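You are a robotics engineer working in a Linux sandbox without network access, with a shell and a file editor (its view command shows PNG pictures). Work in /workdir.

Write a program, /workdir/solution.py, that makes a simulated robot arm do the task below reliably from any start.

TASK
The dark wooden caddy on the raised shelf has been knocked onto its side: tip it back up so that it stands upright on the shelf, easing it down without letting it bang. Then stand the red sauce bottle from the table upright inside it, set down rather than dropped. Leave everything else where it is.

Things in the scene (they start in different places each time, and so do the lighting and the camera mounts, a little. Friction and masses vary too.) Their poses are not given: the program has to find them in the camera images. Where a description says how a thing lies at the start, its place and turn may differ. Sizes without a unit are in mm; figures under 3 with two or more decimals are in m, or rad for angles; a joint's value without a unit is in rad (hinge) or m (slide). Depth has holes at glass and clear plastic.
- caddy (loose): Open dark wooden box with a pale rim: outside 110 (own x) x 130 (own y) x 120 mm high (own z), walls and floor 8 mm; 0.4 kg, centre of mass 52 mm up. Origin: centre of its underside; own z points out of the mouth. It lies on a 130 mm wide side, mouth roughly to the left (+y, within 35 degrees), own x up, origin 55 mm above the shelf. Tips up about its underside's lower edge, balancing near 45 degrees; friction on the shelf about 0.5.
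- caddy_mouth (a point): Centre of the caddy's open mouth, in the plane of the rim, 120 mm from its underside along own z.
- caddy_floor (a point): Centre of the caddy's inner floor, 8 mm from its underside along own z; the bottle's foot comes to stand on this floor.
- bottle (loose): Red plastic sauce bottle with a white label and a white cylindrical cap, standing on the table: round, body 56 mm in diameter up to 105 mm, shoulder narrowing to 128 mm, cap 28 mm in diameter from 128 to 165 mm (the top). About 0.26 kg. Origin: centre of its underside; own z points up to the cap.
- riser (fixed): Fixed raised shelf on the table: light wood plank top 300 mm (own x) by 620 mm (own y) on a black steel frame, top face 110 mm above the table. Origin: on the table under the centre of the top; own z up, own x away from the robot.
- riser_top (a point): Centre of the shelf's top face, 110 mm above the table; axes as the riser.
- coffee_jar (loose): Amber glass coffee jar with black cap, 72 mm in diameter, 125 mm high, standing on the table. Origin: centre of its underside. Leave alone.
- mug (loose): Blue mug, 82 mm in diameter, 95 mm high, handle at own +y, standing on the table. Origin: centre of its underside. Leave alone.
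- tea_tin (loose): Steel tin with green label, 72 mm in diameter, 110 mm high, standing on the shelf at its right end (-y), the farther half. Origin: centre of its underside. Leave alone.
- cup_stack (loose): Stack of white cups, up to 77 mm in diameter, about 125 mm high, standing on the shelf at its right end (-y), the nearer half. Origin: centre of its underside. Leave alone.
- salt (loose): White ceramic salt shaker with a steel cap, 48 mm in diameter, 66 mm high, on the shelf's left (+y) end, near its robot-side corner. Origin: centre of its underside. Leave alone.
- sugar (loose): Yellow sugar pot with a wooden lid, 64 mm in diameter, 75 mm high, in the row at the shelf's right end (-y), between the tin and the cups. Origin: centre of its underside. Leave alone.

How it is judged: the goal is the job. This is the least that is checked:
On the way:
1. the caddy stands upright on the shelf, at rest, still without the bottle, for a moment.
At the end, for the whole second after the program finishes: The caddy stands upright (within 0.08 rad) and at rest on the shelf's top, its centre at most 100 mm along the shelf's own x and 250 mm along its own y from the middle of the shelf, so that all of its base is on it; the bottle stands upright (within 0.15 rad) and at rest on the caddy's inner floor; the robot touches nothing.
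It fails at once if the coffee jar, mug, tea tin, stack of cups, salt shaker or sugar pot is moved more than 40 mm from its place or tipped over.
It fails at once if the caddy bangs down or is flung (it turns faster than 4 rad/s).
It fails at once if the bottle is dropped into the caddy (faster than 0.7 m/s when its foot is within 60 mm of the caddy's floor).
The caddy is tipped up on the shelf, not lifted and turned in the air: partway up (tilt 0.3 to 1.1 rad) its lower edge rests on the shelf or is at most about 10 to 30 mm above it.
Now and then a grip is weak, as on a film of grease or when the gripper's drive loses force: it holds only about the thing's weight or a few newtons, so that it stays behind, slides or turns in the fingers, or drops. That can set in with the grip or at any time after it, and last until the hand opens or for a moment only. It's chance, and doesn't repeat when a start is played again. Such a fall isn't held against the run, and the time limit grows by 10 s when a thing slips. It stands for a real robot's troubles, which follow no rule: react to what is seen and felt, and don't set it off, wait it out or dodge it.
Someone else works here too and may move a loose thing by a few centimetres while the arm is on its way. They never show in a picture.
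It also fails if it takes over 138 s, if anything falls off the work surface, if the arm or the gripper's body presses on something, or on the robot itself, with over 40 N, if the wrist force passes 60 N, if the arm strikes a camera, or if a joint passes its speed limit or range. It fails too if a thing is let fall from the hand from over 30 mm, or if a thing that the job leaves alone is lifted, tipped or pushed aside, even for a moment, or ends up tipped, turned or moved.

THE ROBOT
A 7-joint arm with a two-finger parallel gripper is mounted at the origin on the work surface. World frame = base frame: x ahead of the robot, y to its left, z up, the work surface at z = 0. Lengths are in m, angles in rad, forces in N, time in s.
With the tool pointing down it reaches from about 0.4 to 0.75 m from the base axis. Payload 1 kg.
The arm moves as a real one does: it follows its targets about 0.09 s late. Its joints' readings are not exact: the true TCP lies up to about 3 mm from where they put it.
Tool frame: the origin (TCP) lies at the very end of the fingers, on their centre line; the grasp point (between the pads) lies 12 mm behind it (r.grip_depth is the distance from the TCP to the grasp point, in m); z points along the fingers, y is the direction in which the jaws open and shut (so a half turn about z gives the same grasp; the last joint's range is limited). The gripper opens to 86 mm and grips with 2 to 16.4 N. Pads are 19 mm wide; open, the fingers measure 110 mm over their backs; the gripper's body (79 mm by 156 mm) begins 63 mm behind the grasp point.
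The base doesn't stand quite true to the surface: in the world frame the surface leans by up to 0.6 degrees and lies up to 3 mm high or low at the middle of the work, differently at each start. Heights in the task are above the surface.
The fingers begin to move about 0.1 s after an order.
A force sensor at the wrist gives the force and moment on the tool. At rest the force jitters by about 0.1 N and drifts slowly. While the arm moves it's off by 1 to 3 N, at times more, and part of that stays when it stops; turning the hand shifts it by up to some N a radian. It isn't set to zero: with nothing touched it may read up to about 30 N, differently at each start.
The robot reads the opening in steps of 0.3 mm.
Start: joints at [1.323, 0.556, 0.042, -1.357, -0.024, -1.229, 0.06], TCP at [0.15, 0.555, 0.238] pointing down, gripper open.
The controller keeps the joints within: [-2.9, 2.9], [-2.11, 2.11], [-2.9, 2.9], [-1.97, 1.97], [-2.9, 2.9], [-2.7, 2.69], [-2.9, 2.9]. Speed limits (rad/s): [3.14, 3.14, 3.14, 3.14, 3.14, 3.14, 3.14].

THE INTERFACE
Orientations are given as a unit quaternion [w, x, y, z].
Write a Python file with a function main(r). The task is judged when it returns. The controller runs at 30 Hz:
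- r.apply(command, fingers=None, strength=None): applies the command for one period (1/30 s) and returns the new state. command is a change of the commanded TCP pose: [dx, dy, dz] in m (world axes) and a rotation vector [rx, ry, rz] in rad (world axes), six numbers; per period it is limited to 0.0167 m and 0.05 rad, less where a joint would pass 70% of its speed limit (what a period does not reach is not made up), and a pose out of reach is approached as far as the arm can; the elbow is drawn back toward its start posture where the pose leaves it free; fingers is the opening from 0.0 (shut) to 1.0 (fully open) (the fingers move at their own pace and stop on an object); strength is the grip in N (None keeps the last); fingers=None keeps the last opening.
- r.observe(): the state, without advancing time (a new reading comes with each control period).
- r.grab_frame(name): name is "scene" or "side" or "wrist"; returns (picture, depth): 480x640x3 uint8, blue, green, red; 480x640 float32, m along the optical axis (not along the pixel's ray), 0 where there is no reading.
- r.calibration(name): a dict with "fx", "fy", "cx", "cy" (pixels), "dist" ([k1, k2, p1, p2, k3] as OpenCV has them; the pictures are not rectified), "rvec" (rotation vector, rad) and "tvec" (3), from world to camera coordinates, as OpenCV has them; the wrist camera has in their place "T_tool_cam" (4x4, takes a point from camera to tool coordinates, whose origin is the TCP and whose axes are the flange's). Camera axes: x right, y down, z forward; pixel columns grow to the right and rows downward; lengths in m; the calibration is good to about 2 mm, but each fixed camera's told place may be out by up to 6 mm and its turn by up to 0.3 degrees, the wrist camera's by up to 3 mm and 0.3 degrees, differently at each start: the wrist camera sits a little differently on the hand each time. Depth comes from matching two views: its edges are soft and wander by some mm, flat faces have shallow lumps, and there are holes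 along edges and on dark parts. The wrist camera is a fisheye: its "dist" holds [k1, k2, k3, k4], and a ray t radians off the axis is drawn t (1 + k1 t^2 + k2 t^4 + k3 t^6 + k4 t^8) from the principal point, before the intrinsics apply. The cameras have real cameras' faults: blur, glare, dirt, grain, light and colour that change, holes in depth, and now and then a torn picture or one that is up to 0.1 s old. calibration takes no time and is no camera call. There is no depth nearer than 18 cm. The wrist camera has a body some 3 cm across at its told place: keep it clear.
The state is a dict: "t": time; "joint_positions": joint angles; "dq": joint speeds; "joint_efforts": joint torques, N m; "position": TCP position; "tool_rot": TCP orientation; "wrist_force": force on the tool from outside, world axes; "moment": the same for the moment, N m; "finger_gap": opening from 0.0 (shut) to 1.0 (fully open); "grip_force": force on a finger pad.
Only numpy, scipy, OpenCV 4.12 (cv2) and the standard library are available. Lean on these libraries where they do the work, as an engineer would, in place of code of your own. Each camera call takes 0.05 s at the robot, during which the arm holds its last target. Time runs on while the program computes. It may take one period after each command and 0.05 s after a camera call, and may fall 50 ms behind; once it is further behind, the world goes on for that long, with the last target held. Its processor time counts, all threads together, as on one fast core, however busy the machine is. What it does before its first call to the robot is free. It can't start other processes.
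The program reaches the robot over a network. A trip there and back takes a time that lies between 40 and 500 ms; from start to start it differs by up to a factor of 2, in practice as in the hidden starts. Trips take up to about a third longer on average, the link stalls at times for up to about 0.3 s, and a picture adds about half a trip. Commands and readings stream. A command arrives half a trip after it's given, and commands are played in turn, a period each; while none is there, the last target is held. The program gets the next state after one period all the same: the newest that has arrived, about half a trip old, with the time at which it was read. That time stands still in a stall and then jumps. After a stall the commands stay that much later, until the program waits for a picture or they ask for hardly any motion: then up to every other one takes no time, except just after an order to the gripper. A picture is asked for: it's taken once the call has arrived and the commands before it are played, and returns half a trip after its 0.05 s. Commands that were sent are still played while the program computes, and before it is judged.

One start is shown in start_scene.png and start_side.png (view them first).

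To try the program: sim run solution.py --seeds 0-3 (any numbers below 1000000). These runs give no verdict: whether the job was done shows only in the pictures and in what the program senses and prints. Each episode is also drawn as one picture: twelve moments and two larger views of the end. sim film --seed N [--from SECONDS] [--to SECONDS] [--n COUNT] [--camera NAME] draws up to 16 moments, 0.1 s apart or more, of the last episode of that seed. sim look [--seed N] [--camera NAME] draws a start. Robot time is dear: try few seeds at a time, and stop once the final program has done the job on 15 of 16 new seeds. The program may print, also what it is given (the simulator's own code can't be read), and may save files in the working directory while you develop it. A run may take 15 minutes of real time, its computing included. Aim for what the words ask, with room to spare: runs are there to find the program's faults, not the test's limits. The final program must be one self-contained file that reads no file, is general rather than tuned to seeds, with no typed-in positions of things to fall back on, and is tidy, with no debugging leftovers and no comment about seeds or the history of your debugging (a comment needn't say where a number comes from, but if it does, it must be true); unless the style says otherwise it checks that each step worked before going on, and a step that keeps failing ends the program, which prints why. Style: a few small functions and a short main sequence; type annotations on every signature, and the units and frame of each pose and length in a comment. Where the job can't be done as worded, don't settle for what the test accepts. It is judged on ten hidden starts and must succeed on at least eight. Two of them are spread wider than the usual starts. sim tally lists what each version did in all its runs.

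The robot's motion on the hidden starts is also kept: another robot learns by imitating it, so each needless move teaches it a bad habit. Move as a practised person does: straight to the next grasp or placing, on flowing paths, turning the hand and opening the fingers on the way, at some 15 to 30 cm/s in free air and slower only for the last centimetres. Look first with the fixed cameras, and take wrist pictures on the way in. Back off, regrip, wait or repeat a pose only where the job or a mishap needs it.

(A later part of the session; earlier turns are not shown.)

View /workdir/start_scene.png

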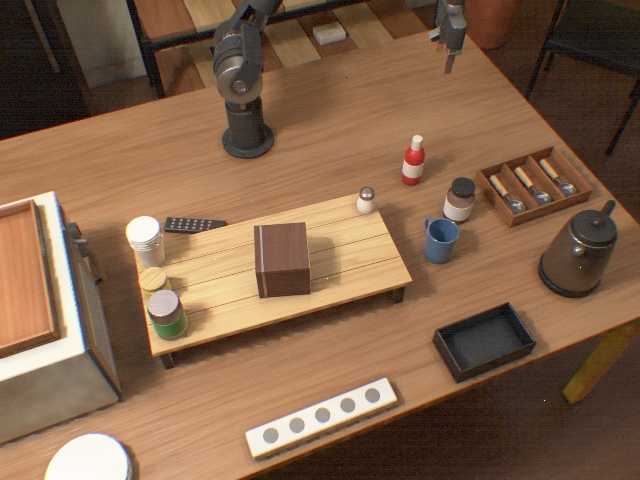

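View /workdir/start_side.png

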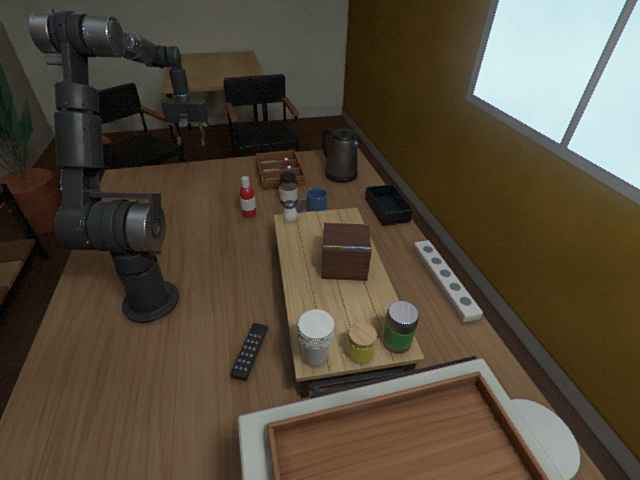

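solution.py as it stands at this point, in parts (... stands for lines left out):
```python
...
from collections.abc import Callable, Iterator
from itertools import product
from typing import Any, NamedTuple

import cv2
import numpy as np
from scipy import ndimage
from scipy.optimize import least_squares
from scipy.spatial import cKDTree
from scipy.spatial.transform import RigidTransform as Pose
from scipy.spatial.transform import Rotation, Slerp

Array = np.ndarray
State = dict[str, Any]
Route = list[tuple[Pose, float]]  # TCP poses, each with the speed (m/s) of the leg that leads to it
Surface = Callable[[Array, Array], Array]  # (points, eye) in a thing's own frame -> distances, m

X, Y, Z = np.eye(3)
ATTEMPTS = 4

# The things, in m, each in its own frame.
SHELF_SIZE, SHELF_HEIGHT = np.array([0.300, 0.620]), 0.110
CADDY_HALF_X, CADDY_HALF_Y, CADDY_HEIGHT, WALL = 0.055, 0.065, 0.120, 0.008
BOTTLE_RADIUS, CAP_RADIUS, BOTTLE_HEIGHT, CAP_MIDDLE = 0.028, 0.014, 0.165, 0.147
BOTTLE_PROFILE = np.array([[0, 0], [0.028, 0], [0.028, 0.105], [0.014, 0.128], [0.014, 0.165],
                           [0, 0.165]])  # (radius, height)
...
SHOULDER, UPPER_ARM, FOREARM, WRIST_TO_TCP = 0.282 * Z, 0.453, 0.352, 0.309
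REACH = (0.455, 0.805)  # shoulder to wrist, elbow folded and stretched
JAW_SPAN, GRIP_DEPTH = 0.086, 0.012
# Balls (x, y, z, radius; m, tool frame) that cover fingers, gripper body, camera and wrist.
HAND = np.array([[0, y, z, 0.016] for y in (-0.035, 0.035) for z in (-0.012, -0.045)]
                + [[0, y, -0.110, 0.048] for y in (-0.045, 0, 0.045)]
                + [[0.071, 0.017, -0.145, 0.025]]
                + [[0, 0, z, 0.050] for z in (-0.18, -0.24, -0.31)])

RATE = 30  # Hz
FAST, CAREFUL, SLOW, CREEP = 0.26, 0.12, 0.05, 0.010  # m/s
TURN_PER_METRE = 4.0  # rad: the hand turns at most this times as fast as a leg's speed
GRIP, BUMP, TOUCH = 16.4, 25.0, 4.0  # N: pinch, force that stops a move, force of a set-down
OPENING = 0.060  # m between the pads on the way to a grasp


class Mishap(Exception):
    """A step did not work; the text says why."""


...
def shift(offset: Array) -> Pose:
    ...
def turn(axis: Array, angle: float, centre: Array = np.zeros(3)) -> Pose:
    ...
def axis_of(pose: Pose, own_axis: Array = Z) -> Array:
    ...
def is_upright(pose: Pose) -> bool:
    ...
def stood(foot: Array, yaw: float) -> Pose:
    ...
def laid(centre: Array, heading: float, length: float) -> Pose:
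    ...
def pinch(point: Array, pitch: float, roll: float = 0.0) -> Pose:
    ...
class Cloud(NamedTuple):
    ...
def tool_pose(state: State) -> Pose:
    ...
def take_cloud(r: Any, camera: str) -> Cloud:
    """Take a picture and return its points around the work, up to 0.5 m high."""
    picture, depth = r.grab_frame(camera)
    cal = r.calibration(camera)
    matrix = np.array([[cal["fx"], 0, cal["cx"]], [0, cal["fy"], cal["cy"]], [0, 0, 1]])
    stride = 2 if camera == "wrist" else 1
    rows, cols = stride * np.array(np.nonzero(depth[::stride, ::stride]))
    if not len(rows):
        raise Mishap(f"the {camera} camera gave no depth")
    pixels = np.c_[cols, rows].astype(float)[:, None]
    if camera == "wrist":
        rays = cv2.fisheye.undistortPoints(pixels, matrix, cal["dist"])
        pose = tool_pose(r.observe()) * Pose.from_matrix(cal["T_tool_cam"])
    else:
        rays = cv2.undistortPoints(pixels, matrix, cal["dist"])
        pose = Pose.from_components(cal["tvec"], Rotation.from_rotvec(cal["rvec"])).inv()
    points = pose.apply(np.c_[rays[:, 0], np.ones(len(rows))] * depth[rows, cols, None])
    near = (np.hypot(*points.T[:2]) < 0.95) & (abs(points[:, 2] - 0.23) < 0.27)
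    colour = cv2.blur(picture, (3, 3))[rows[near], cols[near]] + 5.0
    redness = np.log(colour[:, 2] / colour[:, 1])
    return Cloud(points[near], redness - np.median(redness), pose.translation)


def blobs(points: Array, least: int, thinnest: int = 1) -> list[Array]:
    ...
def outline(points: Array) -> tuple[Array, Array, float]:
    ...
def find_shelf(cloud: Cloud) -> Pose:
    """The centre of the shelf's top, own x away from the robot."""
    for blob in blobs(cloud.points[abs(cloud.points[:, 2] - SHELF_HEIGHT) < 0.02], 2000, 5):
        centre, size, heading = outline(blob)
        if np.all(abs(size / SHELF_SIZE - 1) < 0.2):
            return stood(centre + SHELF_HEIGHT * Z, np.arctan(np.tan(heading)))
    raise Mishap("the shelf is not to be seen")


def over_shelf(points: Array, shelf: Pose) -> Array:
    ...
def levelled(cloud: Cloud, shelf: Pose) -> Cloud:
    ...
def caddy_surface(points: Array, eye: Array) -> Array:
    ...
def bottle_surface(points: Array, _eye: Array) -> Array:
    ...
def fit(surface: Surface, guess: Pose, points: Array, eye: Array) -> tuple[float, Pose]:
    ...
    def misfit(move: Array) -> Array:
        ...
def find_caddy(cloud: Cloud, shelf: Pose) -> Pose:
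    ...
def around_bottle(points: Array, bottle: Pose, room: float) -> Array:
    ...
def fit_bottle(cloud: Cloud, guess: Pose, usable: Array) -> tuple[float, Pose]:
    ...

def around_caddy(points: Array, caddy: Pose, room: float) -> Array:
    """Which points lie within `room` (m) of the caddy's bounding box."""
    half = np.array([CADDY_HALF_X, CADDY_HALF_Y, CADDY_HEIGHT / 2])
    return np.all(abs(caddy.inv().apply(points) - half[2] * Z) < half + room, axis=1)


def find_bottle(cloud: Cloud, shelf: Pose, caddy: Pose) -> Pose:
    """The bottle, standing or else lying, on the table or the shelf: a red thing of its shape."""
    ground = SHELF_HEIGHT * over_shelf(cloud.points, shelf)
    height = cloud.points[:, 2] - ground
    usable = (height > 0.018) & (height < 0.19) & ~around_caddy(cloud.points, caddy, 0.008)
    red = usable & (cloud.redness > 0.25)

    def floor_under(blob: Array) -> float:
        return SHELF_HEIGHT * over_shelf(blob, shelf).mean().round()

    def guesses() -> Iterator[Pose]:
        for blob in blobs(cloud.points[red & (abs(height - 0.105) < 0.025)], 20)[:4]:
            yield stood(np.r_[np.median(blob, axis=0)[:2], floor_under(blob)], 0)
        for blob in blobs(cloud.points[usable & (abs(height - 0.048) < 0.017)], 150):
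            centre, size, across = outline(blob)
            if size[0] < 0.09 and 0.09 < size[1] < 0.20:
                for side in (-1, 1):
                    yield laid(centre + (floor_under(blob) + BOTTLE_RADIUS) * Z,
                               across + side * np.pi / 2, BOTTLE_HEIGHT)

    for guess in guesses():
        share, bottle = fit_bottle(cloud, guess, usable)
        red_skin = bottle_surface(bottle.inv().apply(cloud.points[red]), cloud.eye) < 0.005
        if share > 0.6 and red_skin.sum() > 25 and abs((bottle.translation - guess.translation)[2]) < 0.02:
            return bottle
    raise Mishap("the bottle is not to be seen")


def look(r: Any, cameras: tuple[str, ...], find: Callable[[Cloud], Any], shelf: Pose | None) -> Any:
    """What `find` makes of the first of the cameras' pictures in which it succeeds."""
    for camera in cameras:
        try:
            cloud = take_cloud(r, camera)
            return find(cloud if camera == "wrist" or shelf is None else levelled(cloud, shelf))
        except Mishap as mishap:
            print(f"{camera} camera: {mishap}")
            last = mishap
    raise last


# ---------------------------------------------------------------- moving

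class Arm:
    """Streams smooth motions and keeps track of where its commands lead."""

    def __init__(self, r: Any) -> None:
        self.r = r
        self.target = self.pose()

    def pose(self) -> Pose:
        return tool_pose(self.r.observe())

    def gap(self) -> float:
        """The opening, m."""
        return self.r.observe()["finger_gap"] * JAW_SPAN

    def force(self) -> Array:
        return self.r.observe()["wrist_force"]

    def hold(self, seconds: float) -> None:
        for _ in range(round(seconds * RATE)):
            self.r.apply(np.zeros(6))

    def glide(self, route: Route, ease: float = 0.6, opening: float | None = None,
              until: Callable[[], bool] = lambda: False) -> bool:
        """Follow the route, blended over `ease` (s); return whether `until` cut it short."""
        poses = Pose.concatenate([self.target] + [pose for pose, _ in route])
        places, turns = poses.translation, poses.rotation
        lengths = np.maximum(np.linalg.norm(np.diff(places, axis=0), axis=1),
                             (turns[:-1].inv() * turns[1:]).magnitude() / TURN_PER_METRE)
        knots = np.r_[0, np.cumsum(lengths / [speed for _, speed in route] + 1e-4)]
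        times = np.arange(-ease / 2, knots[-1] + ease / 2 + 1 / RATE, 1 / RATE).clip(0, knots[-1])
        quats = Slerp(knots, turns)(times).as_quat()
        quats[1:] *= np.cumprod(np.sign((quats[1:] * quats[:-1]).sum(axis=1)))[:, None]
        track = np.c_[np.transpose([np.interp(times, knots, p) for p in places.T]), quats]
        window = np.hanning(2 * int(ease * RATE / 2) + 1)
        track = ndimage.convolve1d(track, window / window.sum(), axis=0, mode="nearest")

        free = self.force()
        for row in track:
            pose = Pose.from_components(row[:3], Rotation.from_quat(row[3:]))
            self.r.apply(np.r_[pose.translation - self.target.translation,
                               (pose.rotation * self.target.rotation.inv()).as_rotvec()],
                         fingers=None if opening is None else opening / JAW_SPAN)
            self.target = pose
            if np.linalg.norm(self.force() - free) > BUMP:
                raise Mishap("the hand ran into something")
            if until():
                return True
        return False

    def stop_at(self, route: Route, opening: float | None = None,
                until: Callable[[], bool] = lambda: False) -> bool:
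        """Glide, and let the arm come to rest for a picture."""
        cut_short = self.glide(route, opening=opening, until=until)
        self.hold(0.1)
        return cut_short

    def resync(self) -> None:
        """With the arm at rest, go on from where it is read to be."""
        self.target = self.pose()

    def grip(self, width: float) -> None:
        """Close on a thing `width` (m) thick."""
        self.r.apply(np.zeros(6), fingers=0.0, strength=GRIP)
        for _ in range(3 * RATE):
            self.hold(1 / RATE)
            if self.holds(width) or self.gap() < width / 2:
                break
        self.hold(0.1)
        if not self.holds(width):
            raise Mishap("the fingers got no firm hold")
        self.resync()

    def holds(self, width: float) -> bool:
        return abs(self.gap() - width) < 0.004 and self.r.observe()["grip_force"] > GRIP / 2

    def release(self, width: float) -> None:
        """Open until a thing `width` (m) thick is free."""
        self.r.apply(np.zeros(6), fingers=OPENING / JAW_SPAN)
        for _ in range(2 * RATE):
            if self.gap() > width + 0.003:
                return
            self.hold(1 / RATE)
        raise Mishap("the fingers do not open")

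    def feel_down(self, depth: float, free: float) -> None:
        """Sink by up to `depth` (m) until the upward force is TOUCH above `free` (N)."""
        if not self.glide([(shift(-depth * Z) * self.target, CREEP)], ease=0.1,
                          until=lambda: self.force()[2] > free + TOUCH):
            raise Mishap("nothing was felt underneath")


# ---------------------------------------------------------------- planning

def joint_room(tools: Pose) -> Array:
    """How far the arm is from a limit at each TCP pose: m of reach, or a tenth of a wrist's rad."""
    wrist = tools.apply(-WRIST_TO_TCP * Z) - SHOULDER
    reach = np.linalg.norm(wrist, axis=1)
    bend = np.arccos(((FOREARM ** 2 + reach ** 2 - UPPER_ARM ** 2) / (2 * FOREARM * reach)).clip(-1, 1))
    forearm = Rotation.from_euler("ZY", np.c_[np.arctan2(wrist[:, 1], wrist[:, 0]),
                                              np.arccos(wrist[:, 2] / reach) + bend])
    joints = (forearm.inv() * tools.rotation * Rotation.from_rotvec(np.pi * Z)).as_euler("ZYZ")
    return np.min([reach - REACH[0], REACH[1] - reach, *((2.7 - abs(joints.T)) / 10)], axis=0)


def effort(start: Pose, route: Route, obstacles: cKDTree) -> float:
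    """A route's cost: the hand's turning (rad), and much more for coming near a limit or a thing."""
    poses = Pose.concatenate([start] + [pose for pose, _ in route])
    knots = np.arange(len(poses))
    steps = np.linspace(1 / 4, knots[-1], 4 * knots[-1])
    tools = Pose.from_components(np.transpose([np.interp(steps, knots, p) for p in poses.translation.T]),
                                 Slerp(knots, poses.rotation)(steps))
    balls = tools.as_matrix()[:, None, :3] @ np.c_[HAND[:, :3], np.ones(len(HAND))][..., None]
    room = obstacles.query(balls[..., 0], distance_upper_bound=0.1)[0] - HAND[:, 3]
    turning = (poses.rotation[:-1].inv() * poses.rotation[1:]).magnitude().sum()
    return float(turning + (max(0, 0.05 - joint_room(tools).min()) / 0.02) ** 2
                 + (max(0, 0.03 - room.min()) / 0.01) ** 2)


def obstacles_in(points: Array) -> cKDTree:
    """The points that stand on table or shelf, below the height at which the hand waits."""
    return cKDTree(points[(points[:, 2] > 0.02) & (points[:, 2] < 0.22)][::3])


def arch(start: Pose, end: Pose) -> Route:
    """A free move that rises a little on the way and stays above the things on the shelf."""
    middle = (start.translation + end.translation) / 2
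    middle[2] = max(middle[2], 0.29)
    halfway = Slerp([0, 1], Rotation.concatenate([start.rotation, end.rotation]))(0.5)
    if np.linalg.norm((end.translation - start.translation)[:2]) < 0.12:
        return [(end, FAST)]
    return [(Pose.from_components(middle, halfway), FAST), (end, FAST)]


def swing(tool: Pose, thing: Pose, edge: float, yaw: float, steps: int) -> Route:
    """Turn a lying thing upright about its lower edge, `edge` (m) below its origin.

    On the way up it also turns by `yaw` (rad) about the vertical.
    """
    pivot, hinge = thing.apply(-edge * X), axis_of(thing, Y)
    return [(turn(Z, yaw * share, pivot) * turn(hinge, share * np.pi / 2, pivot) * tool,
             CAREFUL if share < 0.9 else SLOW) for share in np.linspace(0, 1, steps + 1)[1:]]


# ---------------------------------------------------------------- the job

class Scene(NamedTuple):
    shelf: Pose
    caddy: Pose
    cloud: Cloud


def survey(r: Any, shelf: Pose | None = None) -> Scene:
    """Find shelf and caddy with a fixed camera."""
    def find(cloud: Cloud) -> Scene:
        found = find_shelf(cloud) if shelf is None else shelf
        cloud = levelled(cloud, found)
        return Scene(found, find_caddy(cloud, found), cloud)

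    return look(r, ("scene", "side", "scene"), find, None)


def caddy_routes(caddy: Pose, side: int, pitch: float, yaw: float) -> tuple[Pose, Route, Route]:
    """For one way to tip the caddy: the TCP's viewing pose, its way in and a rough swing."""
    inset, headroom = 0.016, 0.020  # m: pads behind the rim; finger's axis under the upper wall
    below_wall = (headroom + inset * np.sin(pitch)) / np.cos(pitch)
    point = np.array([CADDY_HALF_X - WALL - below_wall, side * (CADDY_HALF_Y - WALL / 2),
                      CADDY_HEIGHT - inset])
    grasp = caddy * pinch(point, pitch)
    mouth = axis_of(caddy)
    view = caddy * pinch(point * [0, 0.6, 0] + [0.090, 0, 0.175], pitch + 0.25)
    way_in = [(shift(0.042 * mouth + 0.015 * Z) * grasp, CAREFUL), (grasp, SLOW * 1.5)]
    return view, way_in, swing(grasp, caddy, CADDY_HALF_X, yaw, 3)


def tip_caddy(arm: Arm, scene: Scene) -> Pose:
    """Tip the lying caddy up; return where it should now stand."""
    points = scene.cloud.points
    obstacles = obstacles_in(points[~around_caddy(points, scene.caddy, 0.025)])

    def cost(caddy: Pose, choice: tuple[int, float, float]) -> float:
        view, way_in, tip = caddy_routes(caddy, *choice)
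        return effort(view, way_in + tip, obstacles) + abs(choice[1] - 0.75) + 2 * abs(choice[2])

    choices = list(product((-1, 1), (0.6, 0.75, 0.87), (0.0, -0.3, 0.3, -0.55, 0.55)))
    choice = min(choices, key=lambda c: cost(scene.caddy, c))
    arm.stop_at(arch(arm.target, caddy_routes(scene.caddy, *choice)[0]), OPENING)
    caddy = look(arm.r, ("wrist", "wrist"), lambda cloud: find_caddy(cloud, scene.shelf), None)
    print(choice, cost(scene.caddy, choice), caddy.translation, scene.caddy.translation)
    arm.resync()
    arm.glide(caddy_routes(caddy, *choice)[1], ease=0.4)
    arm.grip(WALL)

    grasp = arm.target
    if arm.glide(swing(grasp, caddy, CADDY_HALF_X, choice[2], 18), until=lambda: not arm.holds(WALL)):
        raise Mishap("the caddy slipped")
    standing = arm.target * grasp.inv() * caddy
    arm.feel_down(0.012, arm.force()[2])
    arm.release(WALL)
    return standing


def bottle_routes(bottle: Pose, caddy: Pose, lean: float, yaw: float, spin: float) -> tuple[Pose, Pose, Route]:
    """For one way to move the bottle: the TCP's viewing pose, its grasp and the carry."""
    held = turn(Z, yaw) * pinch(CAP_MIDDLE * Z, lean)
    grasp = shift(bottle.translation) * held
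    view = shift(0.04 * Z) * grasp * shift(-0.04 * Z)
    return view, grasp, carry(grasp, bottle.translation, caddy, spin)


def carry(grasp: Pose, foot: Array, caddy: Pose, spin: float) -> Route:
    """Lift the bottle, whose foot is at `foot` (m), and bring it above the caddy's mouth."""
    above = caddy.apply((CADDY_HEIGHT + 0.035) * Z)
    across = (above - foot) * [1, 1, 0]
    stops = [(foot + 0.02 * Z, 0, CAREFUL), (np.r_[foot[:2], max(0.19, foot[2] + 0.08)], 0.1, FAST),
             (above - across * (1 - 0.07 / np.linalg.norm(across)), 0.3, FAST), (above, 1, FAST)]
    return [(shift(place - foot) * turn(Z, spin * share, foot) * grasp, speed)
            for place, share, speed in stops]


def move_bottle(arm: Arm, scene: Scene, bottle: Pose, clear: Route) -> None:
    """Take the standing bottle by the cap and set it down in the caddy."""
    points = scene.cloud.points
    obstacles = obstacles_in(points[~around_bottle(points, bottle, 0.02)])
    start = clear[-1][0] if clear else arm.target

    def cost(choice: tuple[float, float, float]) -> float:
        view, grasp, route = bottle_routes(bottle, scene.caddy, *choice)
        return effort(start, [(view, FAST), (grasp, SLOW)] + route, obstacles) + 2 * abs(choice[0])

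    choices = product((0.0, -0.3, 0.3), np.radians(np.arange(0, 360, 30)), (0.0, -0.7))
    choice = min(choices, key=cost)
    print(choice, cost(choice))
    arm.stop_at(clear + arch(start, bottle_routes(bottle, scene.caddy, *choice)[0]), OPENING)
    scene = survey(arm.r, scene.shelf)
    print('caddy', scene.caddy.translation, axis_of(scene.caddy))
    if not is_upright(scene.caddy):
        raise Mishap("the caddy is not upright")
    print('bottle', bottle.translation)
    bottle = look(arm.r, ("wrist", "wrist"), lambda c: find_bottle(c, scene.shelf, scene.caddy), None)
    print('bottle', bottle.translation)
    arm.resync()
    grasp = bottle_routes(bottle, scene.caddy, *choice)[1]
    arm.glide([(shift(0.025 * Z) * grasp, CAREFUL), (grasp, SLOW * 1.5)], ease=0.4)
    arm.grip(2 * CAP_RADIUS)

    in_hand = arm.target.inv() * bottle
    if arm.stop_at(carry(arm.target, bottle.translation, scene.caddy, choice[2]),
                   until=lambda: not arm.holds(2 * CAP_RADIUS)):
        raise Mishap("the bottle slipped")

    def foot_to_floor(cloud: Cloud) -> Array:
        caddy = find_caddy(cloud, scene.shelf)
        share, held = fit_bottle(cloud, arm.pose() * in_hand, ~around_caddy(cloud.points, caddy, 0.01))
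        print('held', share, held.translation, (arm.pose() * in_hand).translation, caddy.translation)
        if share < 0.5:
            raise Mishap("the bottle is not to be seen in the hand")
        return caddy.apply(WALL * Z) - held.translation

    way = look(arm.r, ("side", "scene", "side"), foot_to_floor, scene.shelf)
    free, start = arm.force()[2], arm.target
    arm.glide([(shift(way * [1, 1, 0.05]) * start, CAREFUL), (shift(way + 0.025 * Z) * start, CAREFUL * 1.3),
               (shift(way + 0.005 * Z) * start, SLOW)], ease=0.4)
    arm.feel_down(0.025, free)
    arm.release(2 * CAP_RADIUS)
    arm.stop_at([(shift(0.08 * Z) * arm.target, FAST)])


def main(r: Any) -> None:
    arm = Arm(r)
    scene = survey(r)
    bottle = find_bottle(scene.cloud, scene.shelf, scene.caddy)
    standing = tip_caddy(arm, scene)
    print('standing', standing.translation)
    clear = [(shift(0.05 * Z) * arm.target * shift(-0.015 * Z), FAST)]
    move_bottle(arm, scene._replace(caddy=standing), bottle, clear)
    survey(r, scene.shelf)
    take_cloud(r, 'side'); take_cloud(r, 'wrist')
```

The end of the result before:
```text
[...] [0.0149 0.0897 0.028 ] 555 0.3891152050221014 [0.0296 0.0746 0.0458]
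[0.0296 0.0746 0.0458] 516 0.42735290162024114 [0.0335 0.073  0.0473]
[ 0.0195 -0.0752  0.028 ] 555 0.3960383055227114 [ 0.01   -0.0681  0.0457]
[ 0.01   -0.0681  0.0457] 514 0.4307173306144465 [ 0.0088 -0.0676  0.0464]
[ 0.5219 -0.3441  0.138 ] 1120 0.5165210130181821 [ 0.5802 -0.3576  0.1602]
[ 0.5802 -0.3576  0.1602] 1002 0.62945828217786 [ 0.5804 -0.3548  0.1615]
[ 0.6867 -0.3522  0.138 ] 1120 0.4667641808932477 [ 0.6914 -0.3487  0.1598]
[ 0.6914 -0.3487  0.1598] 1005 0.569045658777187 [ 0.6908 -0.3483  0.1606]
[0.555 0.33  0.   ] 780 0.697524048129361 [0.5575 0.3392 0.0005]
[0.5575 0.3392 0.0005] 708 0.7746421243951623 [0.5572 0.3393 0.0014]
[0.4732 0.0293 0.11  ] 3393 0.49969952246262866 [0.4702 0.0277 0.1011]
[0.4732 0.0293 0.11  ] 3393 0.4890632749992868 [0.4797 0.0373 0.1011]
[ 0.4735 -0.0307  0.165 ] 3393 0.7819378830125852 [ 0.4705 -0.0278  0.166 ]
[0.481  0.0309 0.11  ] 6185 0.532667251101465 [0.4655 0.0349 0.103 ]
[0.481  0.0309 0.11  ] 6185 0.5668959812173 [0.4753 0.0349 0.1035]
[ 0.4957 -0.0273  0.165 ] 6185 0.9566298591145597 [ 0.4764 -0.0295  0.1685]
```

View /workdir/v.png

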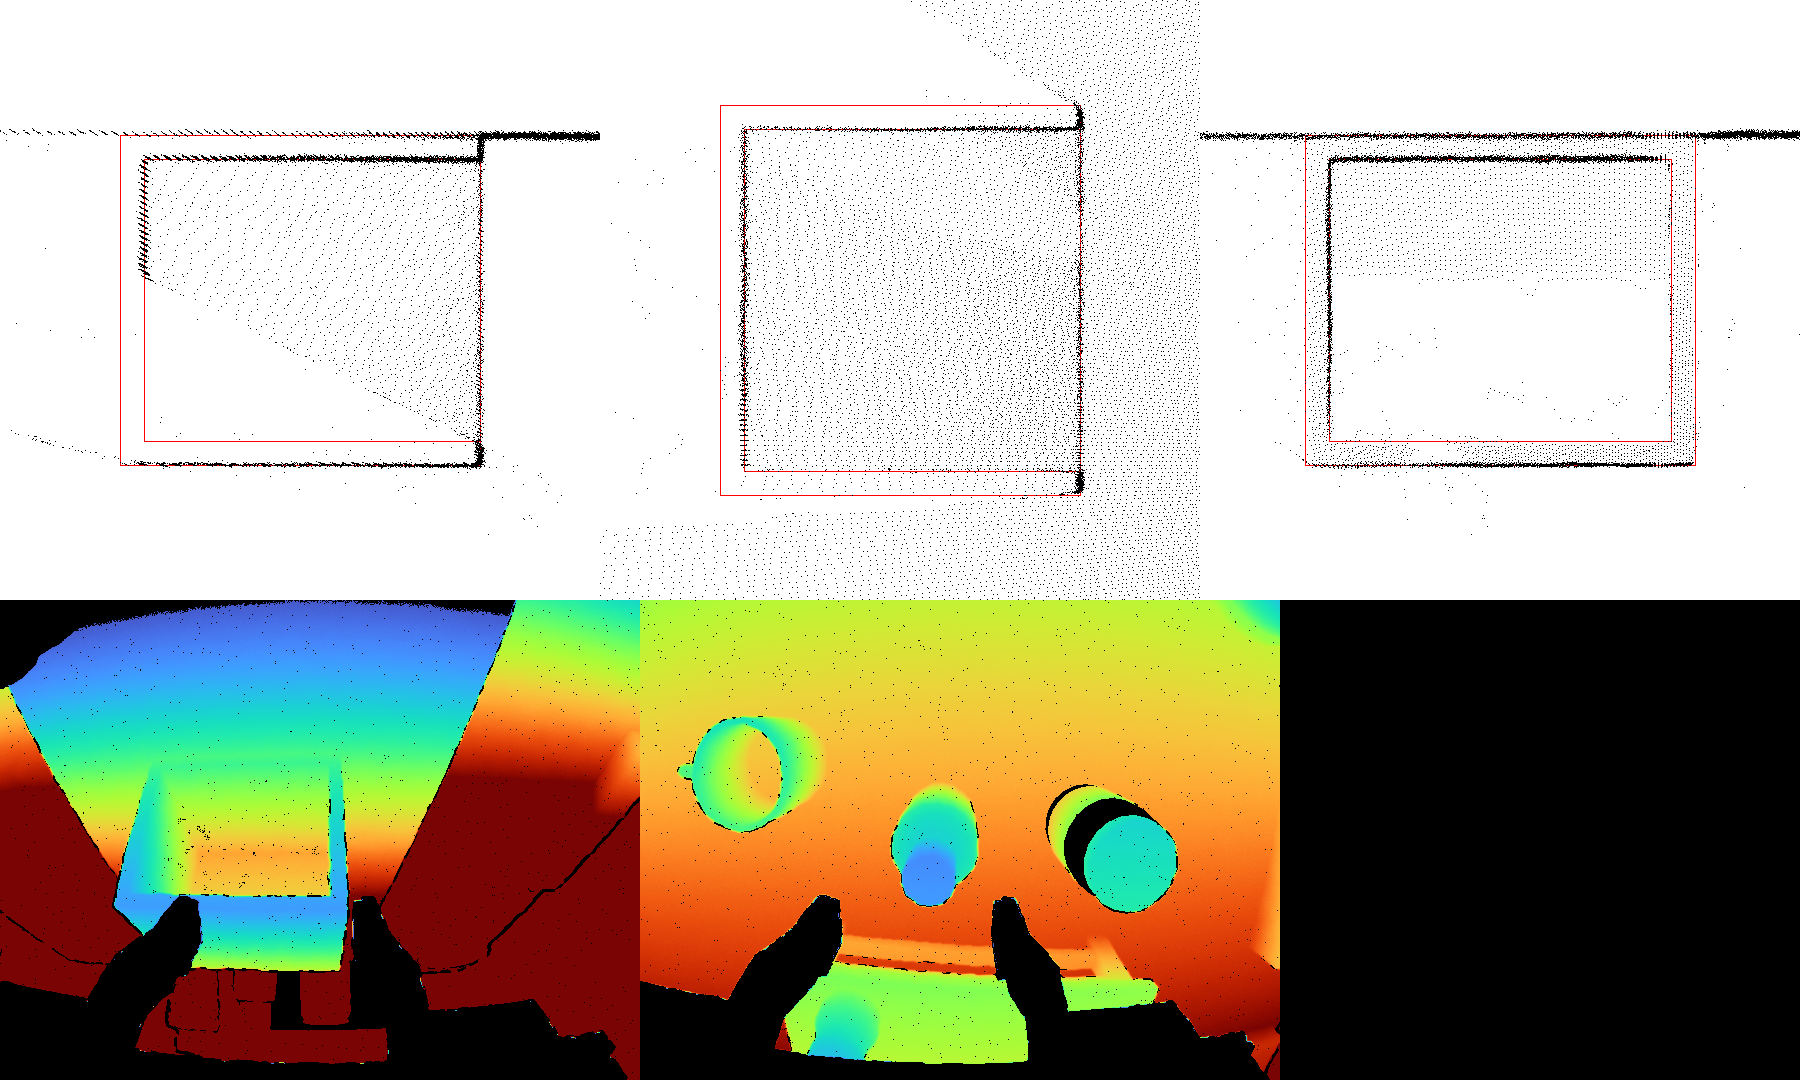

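```bash
cd /workdir; python3 - <<'E'
s=open('solution.py').read()
def rep(a,b):
    global s
    assert s.count(a)==1,a
    s=s.replace(a,b)
rep('''    stride = 2 if camera == "wrist" else 1
''','''    jump = cv2.dilate(depth, None) - cv2.erode(np.where(depth > 0, depth, 9), None)
    depth = depth * (jump < 0.01 + 0.015 * depth)  # soft edges give points in mid-air
    stride = 2 if camera == "wrist" else 1
''')
rep('''            return stood(centre + SHELF_HEIGHT * Z, np.arctan(np.tan(heading)))
''','''            hidden = SHELF_SIZE[1] - size[1]  # behind the row of things at the right end
            return stood(centre + SHELF_HEIGHT * Z, np.arctan(np.tan(heading))) * shift(-hidden / 2 * Y)
''')
s=s[:s.index('def find_bottle(')]+'''def find_bottle(cloud: Cloud, shelf: Pose, caddy: Pose) -> Pose:
    """The bottle, standing or else lying, on table, shelf or caddy floor: a red thing of its shape."""
    ground = SHELF_HEIGHT * over_shelf(cloud.points, shelf)
    height = cloud.points[:, 2] - ground
    usable = (height > 0.018) & (height < 0.19) & ~on_caddy(cloud.points, caddy)
    red = cloud.points[usable & (cloud.redness > 0.2)]

    def guesses() -> Iterator[Pose]:
        for cap in blobs(cloud.points[usable & (height > 0.14)], 12):
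            yield stood(np.r_[np.median(cap, axis=0)[:2], SHELF_HEIGHT * over_shelf(cap, shelf)[0]], 0)
        for back in blobs(cloud.points[usable & (abs(height - 0.048) < 0.017)], 100):
            centre, size, across = outline(back)
            centre[2] = SHELF_HEIGHT * over_shelf(centre[None], shelf)[0] + BOTTLE_RADIUS
            if size[0] < 0.09 < size[1] < 0.20:
                yield from (laid(centre, across + side * np.pi / 2, BOTTLE_HEIGHT) for side in (-1, 1))

    fits = [(guess, *fit_bottle(cloud, guess, usable)) for guess in guesses()
            if around_bottle(red, guess, 0.01).sum() > 25]
    for guess, share, bottle in sorted(fits, key=lambda f: -f[1]):
        if (share > 0.6 and abs(bottle.translation[2] - guess.translation[2]) < 0.025
                and np.sum(bottle_surface(bottle.inv().apply(red), cloud.eye) < 0.005) > 25):
            return bottle
    raise Mishap("the bottle is not to be seen")


def look(r: Any, cameras: tuple[str, ...], find: Callable[[Cloud], Any]) -> Any:
    """What `find` makes of the first of the cameras' pictures in which it succeeds."""
    for camera in cameras[:-1]:
        try:
            return find(take_cloud(r, camera))
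        except Mishap as mishap:
            print(f"{camera} camera: {mishap}")
    return find(take_cloud(r, cameras[-1]))


class Scene(NamedTuple):
    shelf: Pose
    caddy: Pose
    bottle: Pose
    points: Array  # n x 3, m


def survey(r: Any, shelf: Pose | None) -> Scene:
    """Find the things with a fixed camera; the shelf only if it is not known yet."""
    def find(cloud: Cloud) -> Scene:
        known = find_shelf(cloud) if shelf is None else shelf
        cloud = levelled(cloud, known)
        caddy = find_caddy(cloud, known)
        return Scene(known, caddy, find_bottle(cloud, known, caddy), cloud.points)

    return look(r, ("scene", "side", "scene", "side"), find)


# ---------------------------------------------------------------- moving

def sample(poses: Pose, knots: Array, times: Array) -> Pose:
    """Poses on straight legs between `poses`, which are passed at the times `knots`."""
    return Pose.from_components(make_interp_spline(knots, poses.translation, k=1)(times),
                                Slerp(knots, poses.rotation)(times))


def leg_turns(poses: Pose) -> Array:
    """The angle (rad) from each pose to the next."""
    return (poses.rotation[:-1].inv() * poses.rotation[1:]).magnitude()


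def trajectory(start: Pose, route: Route, ease: float) -> Pose:
    """One TCP pose per period along the route, its start, corners and end blended over `ease` (s)."""
    poses = Pose.concatenate([start] + [pose for pose, _ in route])
    lengths = np.maximum(np.linalg.norm(np.diff(poses.translation, axis=0), axis=1),
                         leg_turns(poses) / TURN_PER_METRE)
    knots = np.r_[0, np.cumsum(lengths / [speed for _, speed in route] + 1e-4)]
    times = np.arange(-ease / 2, knots[-1] + ease / 2 + 1 / RATE, 1 / RATE).clip(0, knots[-1])
    window = np.hanning(2 * int(ease * RATE / 2) + 1)
    smooth = ndimage.convolve1d(sample(poses, knots, times).as_matrix(), window / window.sum(),
                                axis=0, mode="nearest")
    return Pose.from_components(smooth[:, :3, 3], Rotation.from_matrix(smooth[:, :3, :3]))


class Arm:
    """Streams smooth motions and keeps track of the TCP pose that its commands lead to."""

    def __init__(self, r: Any) -> None:
        self.r = r
        self.resync()

    def resync(self) -> None:
        """With the arm at rest, go on from where it is read to be."""
        self.target = tool_pose(self.r.observe())

    def gap(self) -> float:
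        """The opening, m."""
        return self.r.observe()["finger_gap"] * JAW_SPAN

    def force(self) -> Array:
        return self.r.observe()["wrist_force"]

    def holds(self, width: float) -> bool:
        """Whether the fingers are stopped by a thing `width` (m) thick."""
        return width - 0.004 < self.gap() < width + 0.008

    def wait(self, seconds: float, until: Callable[[], bool] = lambda: False) -> bool:
        """Hold still for at most that long; return whether `until` came true."""
        for _ in range(round(seconds * RATE)):
            self.r.apply(np.zeros(6))
            if until():
                return True
        return False

    def glide(self, route: Route, ease: float = 0.6, opening: float | None = None,
              until: Callable[[], bool] = lambda: False, bump: float = BUMP) -> bool:
        """Follow the route, the fingers going to `opening` (m); return whether `until` cut it short."""
        free = self.force()
        for pose in trajectory(self.target, route, ease):
            self.r.apply(np.r_[pose.translation - self.target.translation,
                               (pose.rotation * self.target.rotation.inv()).as_rotvec()],
                         fingers=None if opening is None else opening / JAW_SPAN)
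            self.target = pose
            if np.linalg.norm(self.force() - free) > bump:
                raise Mishap("the hand ran into something")
            if until():
                return True
        return False

    def look(self, cameras: tuple[str, ...], find: Callable[[Cloud], Any]) -> Any:
        """Look, once the arm has caught up with its commands."""
        self.wait(0.1)
        found = look(self.r, cameras, find)
        self.resync()
        return found

    def grip(self, width: float) -> None:
        """Close on a thing `width` (m) thick."""
        def firm() -> bool:
            return self.holds(width) and self.r.observe()["grip_force"] > GRIP / 2

        self.r.apply(np.zeros(6), fingers=0.0, strength=GRIP)
        self.wait(2.0, lambda: firm() or self.gap() < width / 2)
        self.wait(0.1)
        if not firm():
            raise Mishap("the fingers got no firm hold")
        self.resync()

    def release(self) -> None:
        """Open until what was held is free."""
        free = min(self.gap() + 0.004, OPENING - 0.002)
        self.r.apply(np.zeros(6), fingers=OPENING / JAW_SPAN)
        if not self.wait(2.0, lambda: self.gap() > free):
            raise Mishap("the fingers do not open")

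    def set_down(self, width: float, free: float) -> None:
        """Sink until the wrist's upward force is TOUCH above `free` (N), then let go."""
        def landed() -> bool:
            return self.force()[2] > free + TOUCH or not self.holds(width)

        route = [(shift(-0.010 * Z) * self.target, CREEP), (shift(-0.040 * Z) * self.target, 2 * CREEP)]
        if not self.glide(route, ease=0.1, until=landed, bump=np.inf):
            raise Mishap("nothing was felt underneath")
        self.release()

    def way_out(self) -> Route:
        """Draw the open fingers clear of what they held."""
        return [(shift(0.03 * Z) * self.target * shift(-0.035 * Z), FAST)]


# ---------------------------------------------------------------- planning

def joint_room(tools: Pose) -> Array:
    """How far the arm is from a limit at each TCP pose: m of reach, or a tenth of a wrist's rad."""
    wrist = tools.apply(-WRIST_TO_TCP * Z) - SHOULDER
    reach = np.linalg.norm(wrist, axis=1)
    bend = np.arccos(((FOREARM ** 2 + reach ** 2 - UPPER_ARM ** 2) / (2 * FOREARM * reach)).clip(-1, 1))
    forearm = Rotation.from_euler("ZY", np.c_[np.arctan2(wrist[:, 1], wrist[:, 0]),
                                              np.arccos(wrist[:, 2] / reach) + bend])
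    joints = (forearm.inv() * tools.rotation * Rotation.from_rotvec(np.pi * Z)).as_euler("ZYZ")
    return np.min([reach - REACH[0], REACH[1] - reach, *((2.9 - abs(joints.T)) / 10)], axis=0)


def effort(start: Pose, route: Route, obstacles: cKDTree) -> float:
    """A route's cost: the hand's turning (rad), and much more for coming near a limit or a thing."""
    poses = Pose.concatenate([start] + [pose for pose, _ in route])
    tools = sample(poses, np.arange(len(poses)), np.arange(1, 4 * len(route) + 1) / 4)
    balls = tools.as_matrix()[:, None, :3] @ np.c_[HAND[:, :3], np.ones(len(HAND))][..., None]
    room = obstacles.query(balls[..., 0], distance_upper_bound=0.1)[0] - HAND[:, 3]
    return float(leg_turns(poses).sum() + (max(0, 0.05 - joint_room(tools).min()) / 0.02) ** 2
                 + (max(0, 0.03 - room.min()) / 0.008) ** 2)


def obstacles_in(points: Array) -> cKDTree:
    """The points of things on table and shelf, up to just below where the hand waits."""
    return cKDTree(points[(points[:, 2] > 0.02) & (points[:, 2] < 0.22)][::3])


def arch(start: Pose, end: Pose) -> Route:
    """A free move that, unless short, rises above the things on the shelf."""
    if np.linalg.norm((end.translation - start.translation)[:2]) < 0.12:
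        return [(end, FAST)]
    via = sample(Pose.concatenate([start, end]), np.array([0, 1]), np.array([0.25, 0.75]))
    return [(shift(max(0, CRUISE - pose.translation[2]) * Z) * pose, FAST) for pose in via] + [(end, FAST)]


class Tipping(NamedTuple):
    """One way to tip a lying thing upright; the poses are the TCP's, in the thing's own frame."""
    view: Pose
    entry: Pose
    grasp: Pose
    edge: float  # m from the thing's origin down to the edge it turns about
    width: float  # m between the pads
    yaw: float  # rad that it turns about the vertical on the way up, where the reach needs it
    cost: float  # added to the route's effort


def caddy_tippings() -> Iterator[Tipping]:
    """Pinch either side wall at the mouth, the inner finger passing under the upper wall."""
    inset, headroom = 0.016, 0.020  # m: pads behind the rim, finger's axis from the upper wall
    for side, pitch, yaw in product((-1, 1), (0.6, 0.75, 0.87), (0.0, -0.3, 0.3, -0.55, 0.55)):
        wall = side * (CADDY_HALF_Y - WALL / 2)
        height = CADDY_HALF_X - WALL - (headroom + inset * np.sin(pitch)) / np.cos(pitch)
        grasp = pinch(np.array([height, wall, CADDY_HEIGHT - inset]), pitch)
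        view = pinch(np.array([CADDY_HALF_X + 0.04, 0.7 * wall, CADDY_HEIGHT + 0.05]), pitch + 0.35)
        yield Tipping(view, shift(0.015 * X + 0.042 * Z) * grasp, grasp, CADDY_HALF_X, WALL, yaw,
                      abs(pitch - 0.75) + 2 * abs(yaw))


def bottle_tippings() -> Iterator[Tipping]:
    """Pinch a fallen bottle's cap."""
    for pitch, roll, yaw in product((0.6, 0.85, 1.1, 1.3), (0.0, np.pi), (0.0, -0.7, 0.7, -1.4, 1.4)):
        grasp = pinch(CAP_MIDDLE * Z, pitch, roll)
        view = pinch(0.11 * X + 0.13 * Z, 1.3, roll)
        yield Tipping(view, grasp * shift(-0.045 * Z), grasp, BOTTLE_RADIUS, 2 * CAP_RADIUS, yaw,
                      abs(pitch - 0.85) + abs(yaw))


def swing(tool: Pose, thing: Pose, way: Tipping, shelf: Pose, steps: int) -> Route:
    """Turn the held thing upright about its lower edge.

    On the shelf, the edge slides if it would else land near the shelf's side or the row of things.
    """
    pivot, hinge = thing.apply(-way.edge * X), axis_of(thing, Y)
    landing = shelf.inv().apply(turn(Z, way.yaw, pivot).apply(pivot - way.edge * axis_of(thing)))
    slide = shelf.rotation.apply(np.clip(landing, *LANDING) - landing) * (landing[2] > -0.03)
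    return [(shift(slide * share) * turn(Z, way.yaw * share, pivot)
             * turn(hinge, share * np.pi / 2, pivot) * tool, CAREFUL if share < 0.92 else SLOW)
            for share in np.arange(1, steps + 1) / steps]


def carry(grasp: Pose, foot: Array, caddy: Pose, spin: float) -> Route:
    """Lift the bottle from `foot` (m) and bring it over the caddy, turning it by `spin` (rad)."""
    above = caddy.apply((CADDY_HEIGHT + 0.035) * Z)
    across = (above - foot) * [1, 1, 0]
    stops = [(foot + 0.02 * Z, 0.0, CAREFUL), (np.r_[foot[:2], max(0.19, foot[2] + 0.12)], 0.1, FAST),
             (above - across * (1 - 0.07 / np.linalg.norm(across)), 0.3, FAST), (above, 1.0, FAST)]
    return [(shift(place - foot) * turn(Z, spin * share, foot) * grasp, speed)
            for place, share, speed in stops]


def over_cap(grasp: Pose) -> Pose:
    """The TCP's pose for a wrist picture on the way down to the cap."""
    return shift(0.04 * Z) * grasp * shift(-0.04 * Z)


# ---------------------------------------------------------------- the job

def tip_up(arm: Arm, thing: Pose, ways: Iterator[Tipping], find: Callable[[Cloud], Pose],
           shelf: Pose, obstacles: cKDTree) -> Pose:
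    """Tip a lying thing upright and let go of it; return where it should now stand."""
    def cost(way: Tipping) -> float:
        route = [(thing * pose, FAST) for pose in (way.view, way.entry, way.grasp)]
        return way.cost + effort(arm.target, route + swing(route[-1][0], thing, way, shelf, 3), obstacles)

    way = min(ways, key=cost)
    print('way', way.grasp.translation, way.yaw, cost(way))
    arm.glide(arch(arm.target, thing * way.view), opening=OPENING)
    expected, thing = thing, arm.look(("wrist", "wrist"), find)
    print('seen', expected.translation, thing.translation, axis_of(expected), axis_of(thing))
    if is_upright(thing) or (expected.rotation.inv() * thing.rotation).magnitude() > 0.5:
        raise Mishap("the thing does not lie as it did")
    moved = np.linalg.norm(arm.target.translation - (thing * way.view).translation) > 0.02
    arm.glide([(thing * way.view, CAREFUL)] * bool(moved)
              + [(thing * way.entry, CAREFUL), (thing * way.grasp, SLOW)], ease=0.4)
    arm.grip(way.width)

    in_hand = arm.target.inv() * thing
    if arm.glide(swing(arm.target, thing, way, shelf, 18), until=lambda: not arm.holds(way.width),
                 bump=HARD_BUMP):
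        raise Mishap("it slipped from the fingers on the way up")
    standing = arm.target * in_hand
    arm.set_down(way.width, arm.force()[2])
    return standing


def fetch_bottle(arm: Arm, scene: Scene, way_out: Route) -> tuple[Pose, Pose]:
    """Take the bottle by the cap and hold it over the caddy; return it in the tool frame, and the caddy."""
    obstacles = obstacles_in(scene.points[~around_bottle(scene.points, scene.bottle, 0.02)])
    start = way_out[-1][0] if way_out else arm.target

    def grasp_at(bottle: Pose, lean: float, yaw: float) -> Pose:
        return stood(bottle.translation, yaw) * pinch(CAP_MIDDLE * Z, lean)

    def cost(choice: tuple[float, float, float]) -> float:
        grasp = grasp_at(scene.bottle, *choice[:2])
        route = carry(grasp, scene.bottle.translation, scene.caddy, choice[2])
        return 2 * abs(choice[0]) + effort(start, [(over_cap(grasp), FAST), (grasp, SLOW)] + route, obstacles)

    lean, yaw, spin = min(product((0.0, -0.3, 0.3), np.arange(12) * np.pi / 6, (0.0, -0.7)), key=cost)
    print('bottle way', lean, yaw, spin, cost((lean, yaw, spin)))
    arm.glide(way_out + arch(start, over_cap(grasp_at(scene.bottle, lean, yaw))), opening=OPENING)
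    caddy = look(arm.r, ("scene", "side"), lambda c: find_caddy(levelled(c, scene.shelf), scene.shelf))
    if not is_upright(caddy):
        raise Mishap("the caddy does not stand")
    bottle = arm.look(("wrist", "wrist"), lambda cloud: find_bottle(cloud, scene.shelf, caddy))
    print('seen', scene.caddy.translation, caddy.translation, scene.bottle.translation, bottle.translation)
    if not is_upright(bottle):
        raise Mishap("the bottle does not stand")
    grasp = grasp_at(bottle, lean, yaw)
    arm.glide([(grasp * shift(-0.045 * Z), CAREFUL), (grasp, SLOW * 1.5)], ease=0.4)
    arm.grip(2 * CAP_RADIUS)

    in_hand = arm.target.inv() * bottle
    if arm.glide(carry(arm.target, bottle.translation, caddy, spin), bump=HARD_BUMP,
                 until=lambda: not arm.holds(2 * CAP_RADIUS)):
        raise Mishap("the bottle slipped from the fingers")
    return in_hand, caddy


def place_bottle(arm: Arm, in_hand: Pose, caddy: Pose, shelf: Pose) -> None:
    """Stand the held bottle in the caddy. One picture shows both, so the camera's error cancels."""
    def foot_to_floor(cloud: Cloud) -> Array:
        cloud = levelled(cloud, shelf)
        seen = find_caddy(cloud, shelf)
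        share, bottle = fit_bottle(cloud, arm.target * in_hand, ~on_caddy(cloud.points, seen))
        print('held', share, bottle.translation, (arm.target * in_hand).translation, seen.translation)
        if share < 0.5 or not is_upright(seen):
            raise Mishap("bottle and caddy are not to be seen together")
        return seen.apply(WALL * Z) - bottle.translation

    way = arm.look(("side", "scene", "side", "scene"), foot_to_floor)
    free, start = arm.force()[2], arm.target
    route = [(shift(way * [1, 1, 0.05]) * start, CAREFUL), (shift(way + 0.025 * Z) * start, CAREFUL),
             (shift(way + 0.005 * Z) * start, SLOW)]
    if arm.glide(route, ease=0.4, until=lambda: not arm.holds(2 * CAP_RADIUS)):
        raise Mishap("the bottle slipped from the fingers")
    arm.set_down(2 * CAP_RADIUS, free)


def work(arm: Arm, scene: Scene) -> None:
    """Do what is left of the job, and end with the hand clear."""
    shelf, caddy, bottle, points = scene
    way_out: Route = []
    if not is_upright(caddy):
        caddy = tip_up(arm, caddy, caddy_tippings(), lambda cloud: find_caddy(cloud, shelf), shelf,
                       obstacles_in(points[~around_caddy(points, caddy, 0.025)]))
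        way_out = arm.way_out()
    if is_upright(bottle):
        place_bottle(arm, *fetch_bottle(arm, scene._replace(caddy=caddy), way_out), shelf)
    elif not way_out:
        tip_up(arm, bottle, bottle_tippings(), lambda cloud: find_bottle(cloud, shelf, caddy), shelf,
               obstacles_in(points[~around_bottle(points, bottle, 0.02)]))
    arm.glide(arm.way_out())


def back_off(arm: Arm) -> None:
    """After a mishap, let go and rise clear of everything."""
    arm.release()
    route = arm.way_out()
    clear = route[-1][0]
    arm.glide(route + [(shift(max(0, CRUISE - clear.translation[2]) * Z) * clear, FAST)], bump=np.inf)


def is_done(scene: Scene) -> bool:
    foot = scene.caddy.inv().apply(scene.bottle.translation)
    return (is_upright(scene.caddy) and is_upright(scene.bottle)
            and bool(np.all(abs(foot - WALL * Z) < [CADDY_HALF_X, CADDY_HALF_Y, 0.015])))


def main(r: Any) -> None:
    arm, shelf = Arm(r), None
    for _ in range(ROUNDS):
        try:
            scene = survey(r, shelf)
            shelf = scene.shelf
            if is_done(scene):
                print("done: the bottle stands in the upright caddy")
                return
            arm.resync()
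            work(arm, scene)
        except Mishap as mishap:
            print(f"{r.observe()['t']:.1f} s: {mishap}")
            back_off(arm)
    print(f"giving up: the job is not seen to be done after {ROUNDS} rounds")
'''
rep('''def find_bottle(''','''def on_caddy(points: Array, caddy: Pose) -> Array:
    """Which points are the caddy's own, not those of something in it."""
    own = caddy.inv().apply(points)
    inside = np.all(abs(own[:, :2]) < np.array([CADDY_HALF_X, CADDY_HALF_Y]) - WALL - 0.007, axis=1)
    return around_caddy(points, caddy, 0.008) & ~(inside & (own[:, 2] > 0.03))


def find_bottle(''')
rep('from scipy.optimize','from scipy.interpolate import make_interp_spline\nfrom scipy.optimize')
rep('ATTEMPTS = 4','ROUNDS = 7  # of looking and doing what is left')
rep('0.26, 0.12, 0.05, 0.010','0.26, 0.15, 0.06, 0.006')
rep('GRIP, BUMP, TOUCH = 16.4, 25.0, 4.0  # N: pinch, force that stops a move, force of a set-down\n','''GRIP, TOUCH = 16.4, 4.0  # N: the pinch; the force that ends a set-down
BUMP, HARD_BUMP = 20.0, 40.0  # N that stop a move, and a move with a thing held aloft
CRUISE = 0.285  # m: TCP height that clears everything on the shelf
LANDING = [-0.055, -0.11, -1], [0.055, 0.15, 1]  # m, shelf frame: where a tipped thing may end up
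''')
rep('OPENING = 0.060','OPENING = 0.056')
open('solution.py','w').write(s)
E
cat > t2.py <<'E'
import pickle,glob,time,numpy as np,solution as S,itertools
from solution import *
np.set_printoptions(precision=3,suppress=True,linewidth=190)
class R:
    def __init__(s,o):s.o=o
    def grab_frame(s,n):return s.o[n][0]
    def calibration(s,n):return s.o[n+'_c']
    def observe(s):return s.o['s']
for f in sorted(glob.glob('d/cap*')):
    r=R(pickle.load(open(f,'rb')));t=time.process_time()
    sc=survey(r,None);P=sc.points
    ob=obstacles_in(P[~around_caddy(P,sc.caddy,.025)]);t1=time.process_time();st=tool_pose(r.observe())
    def rt(w):
        route=[(sc.caddy*p,FAST) for p in w[:3]];return route+swing(route[-1][0],sc.caddy,w,sc.shelf,3)
    cost=lambda w:w.cost+effort(st,rt(w),ob)
    w=min(caddy_tippings(),key=cost);t2=time.process_time()
    try:
        c=levelled(take_cloud(r,'side'),sc.shelf);cd=find_caddy(c,sc.shelf);e=cd.translation-sc.caddy.translation,np.degrees((cd.rotation.inv()*sc.caddy.rotation).magnitude()).round(1);e=e,find_bottle(c,sc.shelf,cd).translation-sc.bottle.translation
    except Mishap as m:e=m
    print(f[-9:-4],w.grasp.translation[:2],w.yaw,round(cost(w),1),joint_room(Pose.concatenate([p for p,_ in rt(w)])),sc.shelf.inv().apply(sc.caddy.apply([0,0,-.055]))[:2],round(t1-t,2),round(t2-t1,2),e)
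E
OMP_NUM_THREADS=1 python3 t2.py | sed 's/array//g;s/np.float64//'
```

```text
21905 [-0.003 -0.061] 0.0 2.4 [0.109 0.119 0.129 0.135 0.087 0.062] [-0.048 -0.069] 0.22 0.12 ((([ 0.005,  0.007, -0.   ]), (1.3)), ([ 0.004,  0.001, -0.002]))
22210 [-0.012 -0.061] 0.0 5.2 [0.018 0.019 0.051 0.134 0.138 0.068] [-0.025 -0.045] 0.2 0.1 ((([ 0.003,  0.002, -0.002]), (0.7)), ([ 0.002, -0.003,  0.006]))
22991 [-0.003  0.061] 0.0 2.5 [0.146 0.139 0.147 0.131 0.105 0.061] [ 0.019 -0.022] 0.2 0.1 ((([ 0.006, -0.006, -0.   ]), (0.5)), ([ 0.001, -0.008,  0.005]))
25105 [-0.003 -0.061] 0.0 2.4 [0.151 0.141 0.12  0.109 0.094 0.056] [-0.019 -0.064] 0.2 0.12 ((([ 0.002, -0.008, -0.001]), (0.1)), ([-0.   , -0.004, -0.002]))
19238 [-0.003  0.061] 0.0 2.5 [0.124 0.119 0.1   0.103 0.087 0.055] [-0.026 -0.085] 0.21 0.11 ((([ 0.004,  0.004, -0.   ]), (0.9)), ([ 0.001,  0.006, -0.002]))
19261 [-0.012 -0.061] 0.0 3.6 [0.029 0.029 0.062 0.148 0.122 0.065] [-0.012 -0.039] 0.2 0.12 ((([-0.002, -0.004, -0.002]), (0.6)), ([-0.008, -0.008, -0.   ]))
scene camera: the shelf is not to be seen
side camera: the shelf is not to be seen
scene camera: the shelf is not to be seen
Traceback (most recent call last):
  File "/workdir/t2.py", line 11, in <module>
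    sc=survey(r,None);P=sc.points
  File "/workdir/solution.py", line 330, in survey
    return look(r, ("scene", "side", "scene", "side"), find)
  File "/workdir/solution.py", line 312, in look
    return find(take_cloud(r, cameras[-1]))
  File "/workdir/solution.py", line 325, in find
    known = find_shelf(cloud) if shelf is None else shelf
            ~~~~~~~~~~^^^^^^^
  File "/workdir/solution.py", line 169, in find_shelf
    raise Mishap("the shelf is not to be seen")
solution.Mishap: the shelf is not to be seen
```

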